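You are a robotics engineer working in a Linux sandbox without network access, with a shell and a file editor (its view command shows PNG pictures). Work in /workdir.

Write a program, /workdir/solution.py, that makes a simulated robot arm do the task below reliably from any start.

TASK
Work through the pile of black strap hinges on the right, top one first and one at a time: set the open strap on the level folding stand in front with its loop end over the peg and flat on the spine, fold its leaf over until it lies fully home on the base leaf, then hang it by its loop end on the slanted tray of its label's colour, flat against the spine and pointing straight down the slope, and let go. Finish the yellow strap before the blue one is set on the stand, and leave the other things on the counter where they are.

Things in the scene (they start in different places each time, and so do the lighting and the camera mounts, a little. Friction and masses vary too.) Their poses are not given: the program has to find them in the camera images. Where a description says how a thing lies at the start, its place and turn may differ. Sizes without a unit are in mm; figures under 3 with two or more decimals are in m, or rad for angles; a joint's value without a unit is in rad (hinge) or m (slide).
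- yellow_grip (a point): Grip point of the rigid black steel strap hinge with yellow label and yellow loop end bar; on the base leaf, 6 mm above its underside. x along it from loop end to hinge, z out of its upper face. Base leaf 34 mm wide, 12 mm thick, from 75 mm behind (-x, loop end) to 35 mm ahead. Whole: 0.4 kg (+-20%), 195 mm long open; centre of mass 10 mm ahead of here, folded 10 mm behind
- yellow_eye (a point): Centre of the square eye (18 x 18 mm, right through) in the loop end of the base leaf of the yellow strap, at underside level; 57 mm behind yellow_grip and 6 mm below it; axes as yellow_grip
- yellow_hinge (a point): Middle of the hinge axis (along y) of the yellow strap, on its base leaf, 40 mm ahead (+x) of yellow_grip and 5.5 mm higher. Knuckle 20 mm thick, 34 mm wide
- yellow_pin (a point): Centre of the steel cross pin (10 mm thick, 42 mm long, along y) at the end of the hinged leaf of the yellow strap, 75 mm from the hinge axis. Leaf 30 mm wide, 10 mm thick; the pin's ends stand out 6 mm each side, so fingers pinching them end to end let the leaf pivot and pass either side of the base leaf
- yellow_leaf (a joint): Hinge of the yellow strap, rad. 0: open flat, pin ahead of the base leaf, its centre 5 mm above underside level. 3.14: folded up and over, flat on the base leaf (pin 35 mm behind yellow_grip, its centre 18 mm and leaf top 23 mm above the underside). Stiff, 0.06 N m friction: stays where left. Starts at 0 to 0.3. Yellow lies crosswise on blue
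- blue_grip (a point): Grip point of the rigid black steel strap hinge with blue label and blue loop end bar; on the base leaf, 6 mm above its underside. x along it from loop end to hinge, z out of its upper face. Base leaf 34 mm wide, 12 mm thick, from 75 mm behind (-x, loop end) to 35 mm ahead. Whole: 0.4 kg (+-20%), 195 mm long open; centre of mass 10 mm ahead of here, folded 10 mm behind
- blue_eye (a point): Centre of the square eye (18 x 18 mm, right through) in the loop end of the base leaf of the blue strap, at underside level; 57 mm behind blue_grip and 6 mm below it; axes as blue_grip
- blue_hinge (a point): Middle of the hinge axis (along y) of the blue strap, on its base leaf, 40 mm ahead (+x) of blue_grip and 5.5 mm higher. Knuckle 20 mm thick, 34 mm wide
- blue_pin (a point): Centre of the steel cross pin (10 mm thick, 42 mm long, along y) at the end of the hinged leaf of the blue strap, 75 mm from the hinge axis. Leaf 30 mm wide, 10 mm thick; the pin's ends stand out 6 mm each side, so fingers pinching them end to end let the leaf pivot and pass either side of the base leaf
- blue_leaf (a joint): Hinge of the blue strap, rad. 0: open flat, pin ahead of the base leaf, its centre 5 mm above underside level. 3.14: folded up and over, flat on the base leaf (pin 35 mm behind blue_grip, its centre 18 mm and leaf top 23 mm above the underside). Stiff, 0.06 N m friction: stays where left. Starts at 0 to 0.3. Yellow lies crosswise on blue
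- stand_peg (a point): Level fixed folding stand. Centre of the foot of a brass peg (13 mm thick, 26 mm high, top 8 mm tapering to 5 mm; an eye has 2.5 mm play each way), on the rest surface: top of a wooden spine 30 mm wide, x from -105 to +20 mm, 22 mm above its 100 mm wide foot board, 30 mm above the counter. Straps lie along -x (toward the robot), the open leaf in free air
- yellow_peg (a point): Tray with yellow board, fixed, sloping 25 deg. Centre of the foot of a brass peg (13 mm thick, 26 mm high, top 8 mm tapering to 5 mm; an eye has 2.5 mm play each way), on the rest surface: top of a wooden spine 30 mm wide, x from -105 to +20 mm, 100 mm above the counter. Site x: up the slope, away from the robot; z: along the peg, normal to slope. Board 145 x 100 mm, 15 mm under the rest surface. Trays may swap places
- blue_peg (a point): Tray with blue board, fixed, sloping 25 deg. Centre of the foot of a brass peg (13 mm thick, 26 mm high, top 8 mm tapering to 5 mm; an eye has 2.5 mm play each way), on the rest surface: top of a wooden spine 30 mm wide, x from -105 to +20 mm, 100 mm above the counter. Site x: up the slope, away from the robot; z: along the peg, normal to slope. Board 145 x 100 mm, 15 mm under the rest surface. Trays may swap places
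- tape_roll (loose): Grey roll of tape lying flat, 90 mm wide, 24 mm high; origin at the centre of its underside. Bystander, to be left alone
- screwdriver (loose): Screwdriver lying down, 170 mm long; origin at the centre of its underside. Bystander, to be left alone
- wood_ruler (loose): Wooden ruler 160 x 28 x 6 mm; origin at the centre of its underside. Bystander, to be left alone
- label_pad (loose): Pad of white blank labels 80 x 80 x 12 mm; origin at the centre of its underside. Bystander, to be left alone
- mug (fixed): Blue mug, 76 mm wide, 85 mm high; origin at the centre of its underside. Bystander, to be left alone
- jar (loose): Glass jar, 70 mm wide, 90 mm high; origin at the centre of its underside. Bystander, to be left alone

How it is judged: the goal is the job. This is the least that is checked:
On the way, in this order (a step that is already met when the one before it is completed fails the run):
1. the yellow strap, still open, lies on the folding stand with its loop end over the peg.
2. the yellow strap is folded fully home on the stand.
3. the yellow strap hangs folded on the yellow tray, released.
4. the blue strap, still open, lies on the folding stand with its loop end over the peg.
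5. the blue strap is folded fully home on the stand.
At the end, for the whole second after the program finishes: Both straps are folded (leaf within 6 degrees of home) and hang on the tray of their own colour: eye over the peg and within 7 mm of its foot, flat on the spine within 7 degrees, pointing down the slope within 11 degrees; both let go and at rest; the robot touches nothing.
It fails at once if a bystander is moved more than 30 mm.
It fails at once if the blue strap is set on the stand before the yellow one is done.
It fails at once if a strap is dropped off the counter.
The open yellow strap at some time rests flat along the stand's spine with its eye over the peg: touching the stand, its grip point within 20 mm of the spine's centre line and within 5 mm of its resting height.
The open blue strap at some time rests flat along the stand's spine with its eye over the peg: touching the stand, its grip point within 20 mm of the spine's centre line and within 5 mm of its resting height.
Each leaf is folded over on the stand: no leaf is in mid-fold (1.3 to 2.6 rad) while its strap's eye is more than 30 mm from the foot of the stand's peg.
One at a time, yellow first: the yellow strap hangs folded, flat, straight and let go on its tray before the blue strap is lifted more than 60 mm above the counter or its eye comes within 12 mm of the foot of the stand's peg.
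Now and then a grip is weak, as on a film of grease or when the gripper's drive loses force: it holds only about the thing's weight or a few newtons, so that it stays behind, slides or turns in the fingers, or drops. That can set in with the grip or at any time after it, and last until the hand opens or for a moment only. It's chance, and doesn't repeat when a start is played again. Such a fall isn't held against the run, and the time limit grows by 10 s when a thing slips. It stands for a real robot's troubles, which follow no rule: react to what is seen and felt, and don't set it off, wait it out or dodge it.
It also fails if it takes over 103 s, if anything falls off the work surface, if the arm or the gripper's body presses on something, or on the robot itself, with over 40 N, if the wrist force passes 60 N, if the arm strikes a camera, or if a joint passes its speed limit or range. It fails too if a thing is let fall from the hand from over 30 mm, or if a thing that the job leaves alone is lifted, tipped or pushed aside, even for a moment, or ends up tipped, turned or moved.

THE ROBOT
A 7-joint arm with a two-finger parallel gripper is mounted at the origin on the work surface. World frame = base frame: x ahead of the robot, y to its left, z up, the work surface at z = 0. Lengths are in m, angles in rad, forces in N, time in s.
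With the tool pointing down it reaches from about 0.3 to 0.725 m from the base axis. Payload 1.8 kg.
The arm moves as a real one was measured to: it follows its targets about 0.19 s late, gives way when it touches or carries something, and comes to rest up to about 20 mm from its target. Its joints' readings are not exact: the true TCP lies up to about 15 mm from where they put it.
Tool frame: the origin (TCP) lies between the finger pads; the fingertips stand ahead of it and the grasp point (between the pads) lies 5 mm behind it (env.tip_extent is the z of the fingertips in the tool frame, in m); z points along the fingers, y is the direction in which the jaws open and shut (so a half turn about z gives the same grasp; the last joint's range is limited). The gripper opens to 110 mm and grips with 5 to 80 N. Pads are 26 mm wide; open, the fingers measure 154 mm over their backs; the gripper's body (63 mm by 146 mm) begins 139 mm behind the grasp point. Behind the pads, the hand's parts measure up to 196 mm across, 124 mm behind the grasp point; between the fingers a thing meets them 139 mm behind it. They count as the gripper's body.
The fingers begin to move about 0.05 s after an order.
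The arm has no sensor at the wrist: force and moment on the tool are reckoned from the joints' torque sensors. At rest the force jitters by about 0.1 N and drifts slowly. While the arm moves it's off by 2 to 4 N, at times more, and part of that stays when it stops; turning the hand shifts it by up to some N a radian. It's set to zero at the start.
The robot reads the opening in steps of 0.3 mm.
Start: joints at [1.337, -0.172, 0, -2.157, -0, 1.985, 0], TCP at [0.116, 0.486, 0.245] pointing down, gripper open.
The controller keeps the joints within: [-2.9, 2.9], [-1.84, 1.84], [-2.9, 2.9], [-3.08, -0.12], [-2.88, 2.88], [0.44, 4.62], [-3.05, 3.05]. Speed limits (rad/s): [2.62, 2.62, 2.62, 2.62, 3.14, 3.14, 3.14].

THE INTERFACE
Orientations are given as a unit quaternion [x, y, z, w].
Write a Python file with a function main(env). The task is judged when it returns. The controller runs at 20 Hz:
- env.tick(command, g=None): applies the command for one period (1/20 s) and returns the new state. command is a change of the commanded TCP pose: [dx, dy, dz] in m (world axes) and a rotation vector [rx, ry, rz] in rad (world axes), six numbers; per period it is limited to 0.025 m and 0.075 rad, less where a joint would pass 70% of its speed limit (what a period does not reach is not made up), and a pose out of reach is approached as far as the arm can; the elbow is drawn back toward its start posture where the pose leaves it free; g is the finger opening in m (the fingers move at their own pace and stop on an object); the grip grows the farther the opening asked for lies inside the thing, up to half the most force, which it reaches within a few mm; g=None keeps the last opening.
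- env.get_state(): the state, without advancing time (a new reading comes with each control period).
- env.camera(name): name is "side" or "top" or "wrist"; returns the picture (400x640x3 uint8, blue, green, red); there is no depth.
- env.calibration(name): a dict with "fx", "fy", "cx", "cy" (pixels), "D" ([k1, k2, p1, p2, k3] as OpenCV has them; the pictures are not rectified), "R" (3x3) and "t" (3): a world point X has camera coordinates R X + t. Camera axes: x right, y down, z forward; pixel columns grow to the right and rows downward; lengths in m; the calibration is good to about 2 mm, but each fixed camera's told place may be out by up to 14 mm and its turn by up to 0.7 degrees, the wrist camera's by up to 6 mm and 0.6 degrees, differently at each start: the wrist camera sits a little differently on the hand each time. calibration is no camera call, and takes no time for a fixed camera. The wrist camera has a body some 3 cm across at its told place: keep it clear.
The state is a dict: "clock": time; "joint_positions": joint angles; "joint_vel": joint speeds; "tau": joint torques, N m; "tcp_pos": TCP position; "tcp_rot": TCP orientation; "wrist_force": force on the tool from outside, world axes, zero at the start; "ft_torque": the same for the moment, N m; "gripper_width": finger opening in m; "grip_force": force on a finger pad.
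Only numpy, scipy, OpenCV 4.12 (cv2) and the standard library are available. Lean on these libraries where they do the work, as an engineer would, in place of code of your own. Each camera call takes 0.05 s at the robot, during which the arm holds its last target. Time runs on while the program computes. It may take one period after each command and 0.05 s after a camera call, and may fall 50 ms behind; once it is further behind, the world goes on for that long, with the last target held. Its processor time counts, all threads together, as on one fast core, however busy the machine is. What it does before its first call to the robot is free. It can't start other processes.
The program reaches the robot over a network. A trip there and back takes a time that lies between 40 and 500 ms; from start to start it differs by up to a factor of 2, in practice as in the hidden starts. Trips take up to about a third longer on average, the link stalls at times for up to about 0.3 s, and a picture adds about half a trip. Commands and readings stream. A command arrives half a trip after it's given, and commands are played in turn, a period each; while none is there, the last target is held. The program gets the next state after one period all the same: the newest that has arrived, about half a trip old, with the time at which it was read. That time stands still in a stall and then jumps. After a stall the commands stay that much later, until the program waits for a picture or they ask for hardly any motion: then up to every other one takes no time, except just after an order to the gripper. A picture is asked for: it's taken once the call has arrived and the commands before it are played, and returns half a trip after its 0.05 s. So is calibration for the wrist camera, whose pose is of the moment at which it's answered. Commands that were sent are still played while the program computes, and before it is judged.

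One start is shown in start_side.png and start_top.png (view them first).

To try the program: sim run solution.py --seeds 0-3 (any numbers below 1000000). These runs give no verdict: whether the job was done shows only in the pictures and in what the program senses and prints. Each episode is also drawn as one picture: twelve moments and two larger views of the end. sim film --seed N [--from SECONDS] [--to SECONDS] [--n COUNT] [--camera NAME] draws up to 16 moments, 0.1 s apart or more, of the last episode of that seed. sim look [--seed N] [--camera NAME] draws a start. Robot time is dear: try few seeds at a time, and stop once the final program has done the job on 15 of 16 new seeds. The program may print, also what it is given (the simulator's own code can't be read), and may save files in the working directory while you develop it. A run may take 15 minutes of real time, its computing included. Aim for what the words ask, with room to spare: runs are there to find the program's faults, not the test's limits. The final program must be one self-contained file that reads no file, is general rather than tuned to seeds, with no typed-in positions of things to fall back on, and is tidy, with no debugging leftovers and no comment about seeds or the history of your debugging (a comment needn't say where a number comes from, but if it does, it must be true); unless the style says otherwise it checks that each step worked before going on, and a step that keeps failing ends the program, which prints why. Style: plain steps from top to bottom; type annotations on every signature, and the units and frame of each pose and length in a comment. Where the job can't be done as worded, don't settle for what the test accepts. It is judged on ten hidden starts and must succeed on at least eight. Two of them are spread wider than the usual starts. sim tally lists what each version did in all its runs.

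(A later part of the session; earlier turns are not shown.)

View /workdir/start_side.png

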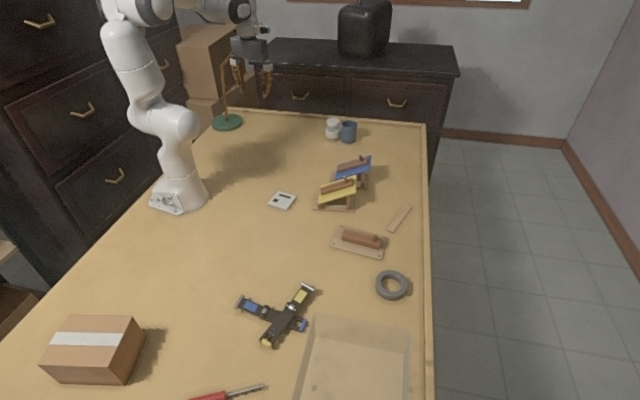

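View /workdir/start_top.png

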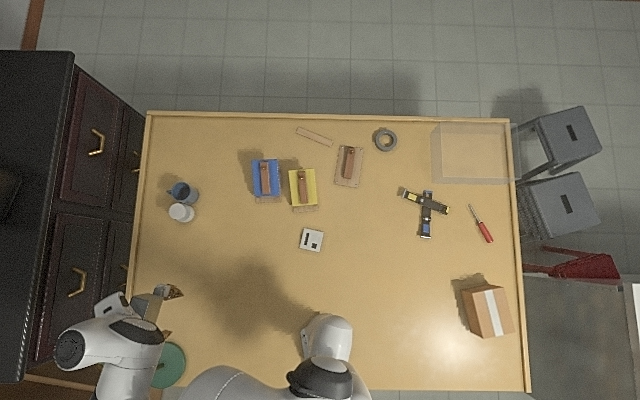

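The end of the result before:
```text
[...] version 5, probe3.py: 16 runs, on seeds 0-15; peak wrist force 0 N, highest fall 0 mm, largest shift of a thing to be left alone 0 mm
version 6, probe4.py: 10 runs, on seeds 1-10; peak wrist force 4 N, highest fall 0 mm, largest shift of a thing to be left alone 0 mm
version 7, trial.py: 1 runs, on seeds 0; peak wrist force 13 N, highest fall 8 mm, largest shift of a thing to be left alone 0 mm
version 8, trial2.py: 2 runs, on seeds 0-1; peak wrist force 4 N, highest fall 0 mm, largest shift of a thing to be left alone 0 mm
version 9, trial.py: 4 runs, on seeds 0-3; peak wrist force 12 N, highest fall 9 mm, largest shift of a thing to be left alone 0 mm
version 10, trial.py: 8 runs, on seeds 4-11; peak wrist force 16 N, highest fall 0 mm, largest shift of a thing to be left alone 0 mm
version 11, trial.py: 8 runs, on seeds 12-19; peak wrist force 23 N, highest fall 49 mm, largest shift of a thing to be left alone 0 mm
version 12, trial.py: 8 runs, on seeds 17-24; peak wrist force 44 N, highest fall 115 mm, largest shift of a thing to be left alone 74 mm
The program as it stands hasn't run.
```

```bash
cd /workdir; sim look --seed 20 --camera side; sim look --seed 20 --camera top; cat dev.py; ls pics | head -50
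```

```text
picture: /workdir/pics/look_9.png
picture: /workdir/pics/look_10.png
import pickle,glob,time,sys
from part1 import *
np.set_printoptions(precision=1,suppress=True,linewidth=200)
def campose(c):
    T=np.eye(4);T[:3,:3]=c['R'];T[:3,3]=c['t'];return inv(T)
def tcp(s):
    T=np.eye(4);T[:3,:3]=Rotation.from_quat(s['tcp_rot']).as_matrix();T[:3,3]=s['tcp_pos'];return T
def draw(view,things,z=2):
    im=cv2.resize(view.picture.astype('u1'),None,fx=z,fy=z,interpolation=cv2.INTER_CUBIC)
    for t in things:
        p=visible_edges(view,t)[0]
        if len(p)==0: continue
        for u in view.project(t.pose,p)[0]: cv2.circle(im,tuple(int(round((x*z+(z-1)/2)*16)) for x in u),14,(0,255,0),-1,shift=4)
    return im
def desc(t): return f'{t.pose[:3,3]*1e3} {np.degrees(Rotation.from_matrix(t.pose[:3,:3]).as_euler("ZYX"))} leaf {t.leaf:.2f} sup {t.support:.2f}'
def overview(v):
    W={}
    fan=np.radians(np.arange(-45,46,7.5))
    for c in ('yellow','blue'): W[c+'_tray']=search(v,Thing(fixture_parts(c),pose((.6,.2,.1),pitch=-TRAY_SLOPE)),(.25,.4),fan,.004)
    v2=v.behind(W['yellow_tray']).behind(W['blue_tray'])
    W['stand']=search(v2,Thing(fixture_parts(None),pose((.6,0,.03))),(.18,.3),fan,.004)
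    for c in ('yellow','blue'): W[c]=search(v2,Thing(strap_parts(c),pose((.5,-.3,.012)),.1),(.25,.3),np.radians(np.arange(0,360,7.5)),.004)
    return W
if __name__=='__main__':
  out=[]
  for f in sorted(glob.glob('d/s_*')):
    top,c,k,shots,log=pickle.load(open(f,'rb'));v=View(top,c,campose(c));t=time.time();W=overview(v);print(f,time.time()-t)
    for n in W: print('  ',n,desc(W[n]))
    out.append(draw(v,W.values())[220:520,300:1000])
  cv2.imwrite('m.png',np.vstack([np.hstack(out[i:i+2]) for i in range(0,10,2)]))
film_2_0.png
film_30_1.png
film_30_10.png
film_30_2.png
film_30_3.png
film_30_4.png
film_30_5.png
film_30_6.png
film_30_7.png
film_30_8.png
film_30_9.png
film_31_0.png
film_33_0.png
film_33_1.png
film_37_0.png
film_37_1.png
film_37_2.png
film_37_3.png
film_3_0.png
film_45_10.png
film_45_11.png
film_45_4.png
film_45_5.png
film_45_6.png
film_45_7.png
film_45_8.png
film_45_9.png
film_4_1.png
film_53_12.png
film_53_13.png
film_53_14.png
film_53_15.png
film_53_16.png
film_53_17.png
film_53_18.png
film_53_19.png
film_61_17.png
film_61_18.png
film_61_19.png
film_61_20.png
film_61_21.png
film_61_22.png
film_61_23.png
film_61_24.png
look_1.png
look_10.png
look_2.png
look_3.png
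look_4.png
look_5.png
```

View /workdir/pics/look_9.png

View /workdir/pics/look_10.png

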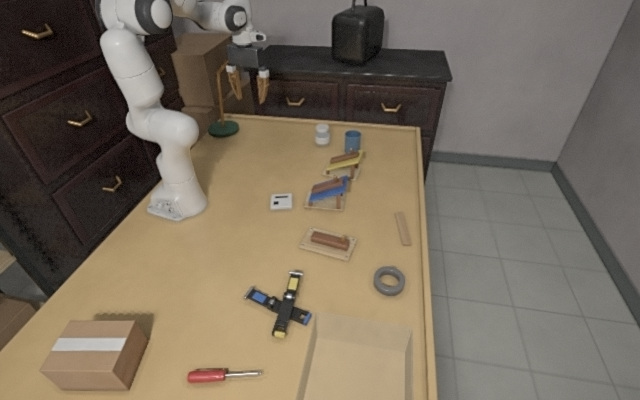

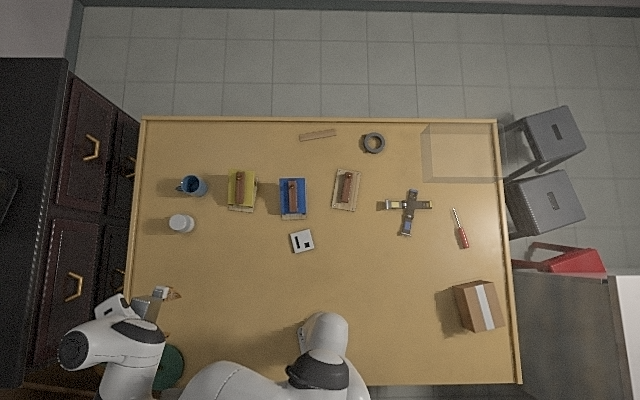

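```bash
cd /workdir; cat > probe5.py <<'E'
import pickle
def main(env):
    o={n:(env.camera(n),env.calibration(n)) for n in ('top','side')}
    i='%.5f'%o['top'][1]['t'][2];pickle.dump(o,open(f'd/ts_{i}.pk','wb'));print(i)
E
sim run probe5.py --seeds 17-40 | grep -v printed | tail -5
cat > dev7.py <<'E'
from dev import *
A=np.radians(np.arange(0,360,7.5));ahead = np.radians(np.arange(-45, 46, 7.5))
for f in sorted(glob.glob('d/ts_*')):
    o=pickle.load(open(f,'rb'));s=f[5:12]
    R={}
    for n in o:
        v=View(*o[n],campose(o[n][1]));s+=' | '+n
        T=[search(v,Thing(fixture_parts(c), pose((0.6, 0.25, TRAY_HEIGHT), pitch=-TRAY_SLOPE)),(.25,.4),ahead,.004) for c in('yellow','blue')]
        v=v.without(T[0]).without(T[1]);T.append(search(v,Thing(fixture_parts(None), pose((0.6, 0, STAND_HEIGHT))),(.22,.3),ahead,.004))
        s+=' '+' '.join('%.2f'%t.support for t in T)
        for c,h in(('yellow',.018),('blue',.006)):
            g=Thing(strap_parts(c), pose((0.5, -0.3, h)), 0.15);u=search(v,g,(.25,.32),A,.004);far=A[np.cos(A-heading(u.pose))<.8];s+='  %.2f/%.2f'%(u.support,search(v,g,(.25,.32),far,.004).support);T.append(u)
        R[n]=T
    print(s,' d',' '.join('%3.0f/%3.0f'%(norm(difference(a.pose,b.pose)[:2])*1e3,abs(np.degrees(difference(a.pose,b.pose)[5]))) for a,b in zip(R['top'],R['side'])))
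E
OMP_NUM_THREADS=1 python3 dev7.py
```

```text
    1.23154
seed 40: ran (1.79 s)
  peaks (forces smoothed over 0.04 s; joint_speed as a share of its limit): {'wrist_N': 0.06, 'joint_speed': 0.0}
    1.20618
24 run
1.18933 | top 0.50 0.49 0.60  0.33/0.30  0.41/0.25 | side 0.28 0.27 0.75  0.30/0.27  0.42/0.26  d  16/  0  26/  7  13/  0   9/  0  14/  0
1.19489 | top 0.39 0.45 0.47  0.28/0.22  0.32/0.19 | side 0.20 0.06 0.06  0.20/0.19  0.21/0.15  d  14/  0 521/ 45 245/ 38   9/  0  13/  8
1.19516 | top 0.58 0.52 0.53  0.35/0.25  0.34/0.23 | side 0.24 0.07 0.42  0.17/0.17  0.14/0.13  d  20/  8 200/  7  20/  0  13/  0  18/  8
1.19873 | top 0.52 0.48 0.62  0.35/0.29  0.40/0.24 | side 0.21 0.07 0.05  0.15/0.14  0.13/0.12  d   7/ 15 617/ 37  93/ 53   6/180 416/165
1.20373 | top 0.39 0.24 0.44  0.21/0.17  0.11/0.09 | side 0.16 0.32 0.59  0.30/0.26  0.39/0.22  d  29/  7  17/  8  22/  7   8/  0  13/  0
1.20618 | top 0.42 0.28 0.54  0.25/0.22  0.16/0.13 | side 0.24 0.41 0.74  0.27/0.23  0.33/0.22  d  51/  7  40/  7  40/  0  33/  8  32/  0
1.20785 | top 0.43 0.33 0.48  0.15/0.14  0.22/0.17 | side 0.30 0.29 0.58  0.28/0.24  0.35/0.21  d  35/  8  32/  0  31/  0  26/  0  27/  0
1.21129 | top 0.41 0.30 0.41  0.17/0.15  0.35/0.22 | side 0.24 0.25 0.55  0.31/0.26  0.41/0.26  d  13/  0  21/  8  17/  7  16/  0  20/  0
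1.21216 | top 0.51 0.38 0.43  0.14/0.14  0.07/0.07 | side 0.17 0.29 0.65  0.31/0.27  0.39/0.23  d  45/  0  44/  7  42/  0  38/180  37/172
1.21338 | top 0.40 0.37 0.61  0.27/0.23  0.39/0.21 | side 0.26 0.23 0.59  0.28/0.24  0.38/0.20  d  31/  8  36/  7  38/  0  38/  0  34/  0
1.21410 | top 0.59 0.44 0.58  0.27/0.25  0.23/0.16 | side 0.15 0.12 0.41  0.16/0.15  0.14/0.13  d  21/  7   4/  8   9/  0  14/  0 283/158
1.21662 | top 0.54 0.44 0.62  0.26/0.19  0.24/0.18 | side 0.16 0.26 0.72  0.32/0.27  0.40/0.24  d  25/ 22  27/  7  13/  7   9/  0  16/  0
1.21679 | top 0.50 0.37 0.50  0.26/0.23  0.16/0.12 | side 0.15 0.28 0.57  0.22/0.21  0.20/0.14  d   5/ 15   6/ 15  14/  8  13/  0  13/  7
1.21860 | top 0.28 0.18 0.23  0.22/0.18  0.16/0.13 | side 0.29 0.18 0.45  0.31/0.24  0.39/0.29  d  20/  7  23/  7  13/  8  22/  0  20/  0
1.22000 | top 0.60 0.45 0.56  0.15/0.15  0.30/0.19 | side 0.12 0.22 0.58  0.22/0.21  0.23/0.17  d   4/  7   9/  7   8/  0  14/180   6/  0
1.22147 | top 0.49 0.42 0.54  0.35/0.26  0.40/0.24 | side 0.26 0.29 0.63  0.33/0.29  0.37/0.24  d  17/  7  23/  0  14/  8   6/  0   4/  0
1.22470 | top 0.41 0.23 0.47  0.17/0.16  0.06/0.05 | side 0.16 0.10 0.60  0.20/0.19  0.17/0.14  d  23/  7  19/ 15  18/  0  22/180  46/172
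1.22553 | top 0.49 0.45 0.63  0.33/0.28  0.39/0.22 | side 0.19 0.24 0.65  0.29/0.27  0.36/0.23  d  35/  7  29/  7  25/  0  16/  0  16/  0
1.22970 | top 0.42 0.29 0.34  0.25/0.19  0.15/0.12 | side 0.20 0.19 0.47  0.19/0.19  0.15/0.13  d  33/  8  20/  8  23/  0  29/180  14/  0
1.23124 | top 0.47 0.49 0.54  0.30/0.23  0.36/0.23 | side 0.30 0.18 0.62  0.31/0.24  0.36/0.22  d   4/  7   8/  0   9/  0  15/  8  17/  8
1.23154 | top 0.52 0.40 0.57  0.23/0.20  0.35/0.22 | side 0.15 0.13 0.45  0.15/0.14  0.12/0.12  d  17/  7  11/  8  11/  0  10/  7 397/165
1.23639 | top 0.43 0.43 0.47  0.17/0.16  0.19/0.14 | side 0.21 0.13 0.62  0.31/0.27  0.37/0.22  d  17/  7  13/  0  20/  0  28/180  23/  0
1.23893 | top 0.46 0.44 0.41  0.21/0.19  0.18/0.14 | side 0.26 0.19 0.51  0.30/0.25  0.42/0.25  d  26/  7  32/  7  20/  0  10/  7  11/  7
1.23957 | top 0.51 0.46 0.60  0.10/0.07  0.05/0.05 | side 0.23 0.36 0.61  0.32/0.26  0.41/0.24  d  18/  8  18/ 15   9/  0 309/ 83  49/180
```

```bash
cd /workdir; python3 - <<'E'
import pickle,glob,cv2,numpy as np
L=[]
for k in ['1.19873','1.23154','1.22470','1.21410']:
    o=pickle.load(open(f'd/ts_{k}.pk','rb'));L.append(np.hstack([o['top'][0],o['side'][0]]))
cv2.imwrite('m.png',np.vstack(L))
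E
```

View /workdir/m.png

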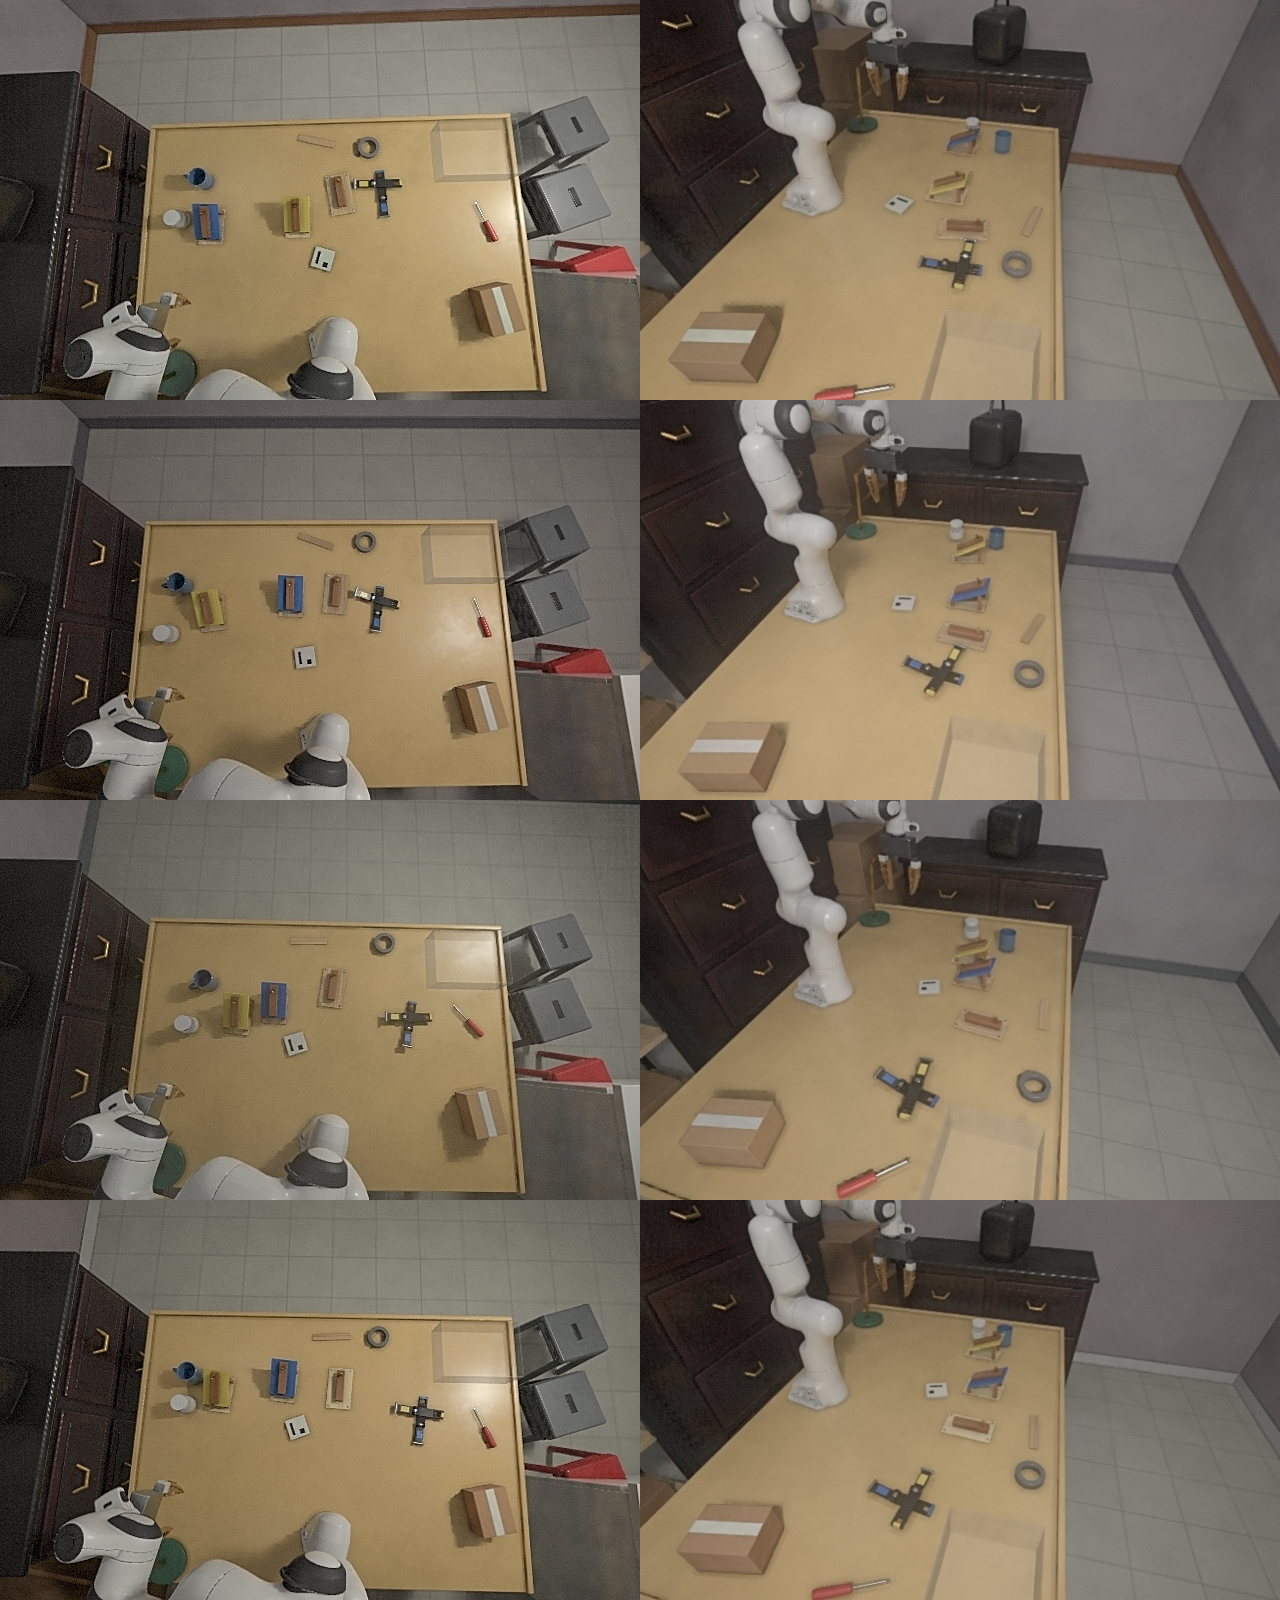

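```bash
cd /workdir; sed -i 's/v=View(\*o\[n\],campose(o\[n\]\[1\]));/p=o[n][0];lo=np.percentile(p[::4,::4],1);v=View(np.maximum(p-lo,0),o[n][1],campose(o[n][1]));s+=" %2d"%lo;/' dev7.py; time OMP_NUM_THREADS=1 python3 dev7.py
```

```text
1.18933 20 | top 0.58 0.59 0.74  0.37/0.33  0.51/0.27 13 | side 0.32 0.39 0.81  0.37/0.31  0.49/0.30  d  15/  7  20/  7  16/  0   8/  0  14/  0
1.19489 17 | top 0.54 0.55 0.60  0.33/0.22  0.44/0.22 22 | side 0.34 0.24 0.56  0.33/0.30  0.34/0.21  d  18/  0  13/  7   9/  0   2/  8  13/  8
1.19516 17 | top 0.70 0.61 0.68  0.30/0.26  0.43/0.25 23 | side 0.41 0.15 0.60  0.30/0.28  0.27/0.18  d  28/  0  27/  7  14/  0   9/  0  16/  8
1.19873 14 | top 0.59 0.56 0.73  0.33/0.33  0.48/0.24 20 | side 0.31 0.12 0.70  0.26/0.24  0.22/0.17  d   7/ 15  11/  0   6/  0   6/  0   4/  0
1.20373 21 | top 0.58 0.42 0.63  0.27/0.21  0.22/0.15 14 | side 0.22 0.43 0.68  0.37/0.31  0.46/0.23  d  25/  7  24/  8  18/  0   9/  0  13/  0
1.20618 19 | top 0.59 0.45 0.70  0.33/0.25  0.28/0.20 15 | side 0.34 0.55 0.81  0.34/0.29  0.44/0.26  d  49/  7  48/  0  40/  0  30/  8  32/  0
1.20785 16 | top 0.55 0.50 0.58  0.23/0.18  0.35/0.23 16 | side 0.37 0.42 0.68  0.36/0.29  0.43/0.23  d  34/  0  34/  0  31/  0  22/  7  29/  0
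1.21129 15 | top 0.53 0.41 0.53  0.22/0.19  0.47/0.25 18 | side 0.32 0.39 0.69  0.42/0.32  0.52/0.29  d  12/  0  11/  7  17/  7  20/  0  20/  0
1.21216 11 | top 0.59 0.48 0.51  0.13/0.13  0.11/0.09 14 | side 0.24 0.41 0.75  0.38/0.31  0.45/0.24  d  41/  0  49/  7  42/  0  37/  7  36/  0
1.21338 13 | top 0.50 0.46 0.75  0.27/0.23  0.47/0.21 16 | side 0.36 0.38 0.73  0.35/0.30  0.46/0.21  d  28/  0  42/  0  38/  0  38/  0  34/  0
1.21410 10 | top 0.66 0.51 0.67  0.30/0.26  0.31/0.19 20 | side 0.25 0.30 0.57  0.26/0.21  0.23/0.18  d  18/  7   8/  8   9/  0  12/  7   9/  0
1.21662 17 | top 0.64 0.55 0.75  0.30/0.18  0.34/0.23 15 | side 0.22 0.38 0.80  0.39/0.31  0.48/0.27  d  26/ 22  27/  7  13/  7  12/  0  12/  0
1.21679 18 | top 0.64 0.49 0.61  0.34/0.28  0.27/0.17 14 | side 0.21 0.39 0.70  0.30/0.27  0.29/0.19  d  25/  0   6/ 15  14/  8  11/  0   9/  7
1.21860 19 | top 0.42 0.34 0.39  0.28/0.22  0.28/0.21 15 | side 0.39 0.31 0.60  0.39/0.29  0.50/0.33  d  20/  7  18/  0  13/  8  20/  0  19/  8
1.22000  9 | top 0.65 0.51 0.62  0.13/0.13  0.38/0.23 21 | side 0.23 0.42 0.75  0.34/0.30  0.35/0.22  d   5/  7   6/  7   8/  0  14/180   4/  7
1.22147 20 | top 0.56 0.52 0.70  0.35/0.27  0.50/0.25 12 | side 0.31 0.38 0.72  0.38/0.29  0.46/0.27  d  21/  7  20/  0  14/  8   4/  0   8/  0
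1.22470 17 | top 0.58 0.42 0.59  0.24/0.21  0.14/0.12 23 | side 0.31 0.32 0.77  0.32/0.30  0.31/0.21  d  23/  7  23/  7  18/  0  26/  8  33/  0
1.22553 13 | top 0.60 0.54 0.73  0.33/0.28  0.47/0.23 17 | side 0.27 0.39 0.77  0.37/0.31  0.46/0.25  d  33/  7  29/  7  25/  0  20/  0  12/  0
1.22970 21 | top 0.53 0.43 0.49  0.30/0.23  0.26/0.18 21 | side 0.29 0.35 0.66  0.31/0.30  0.28/0.20  d  33/ 15  23/  0  23/  0  20/  0  14/  0
1.23124  9 | top 0.55 0.55 0.61  0.32/0.22  0.43/0.25 19 | side 0.43 0.38 0.75  0.41/0.31  0.47/0.25  d   0/  7   8/  0  13/  8  15/  8  21/  8
1.23154 11 | top 0.63 0.46 0.66  0.28/0.25  0.44/0.25 27 | side 0.28 0.35 0.67  0.26/0.24  0.21/0.16  d  21/  8  14/  8  11/  0  14/  7   9/  0
1.23639 14 | top 0.53 0.52 0.58  0.23/0.22  0.28/0.18 14 | side 0.26 0.22 0.74  0.39/0.33  0.44/0.24  d  12/  0  12/  8  20/  0  28/180  23/  0
1.23893 11 | top 0.56 0.52 0.53  0.22/0.19  0.26/0.18 16 | side 0.34 0.33 0.67  0.38/0.30  0.51/0.28  d  21/  7  32/  0  20/  0  10/  7  11/  7
1.23957  9 | top 0.59 0.51 0.68  0.12/0.10  0.05/0.05 17 | side 0.31 0.49 0.74  0.40/0.32  0.51/0.29  d  20/  8  13/  7   9/  0 311/ 75  49/180

real	0m14.718s
user	0m14.371s
sys	0m0.304s
```

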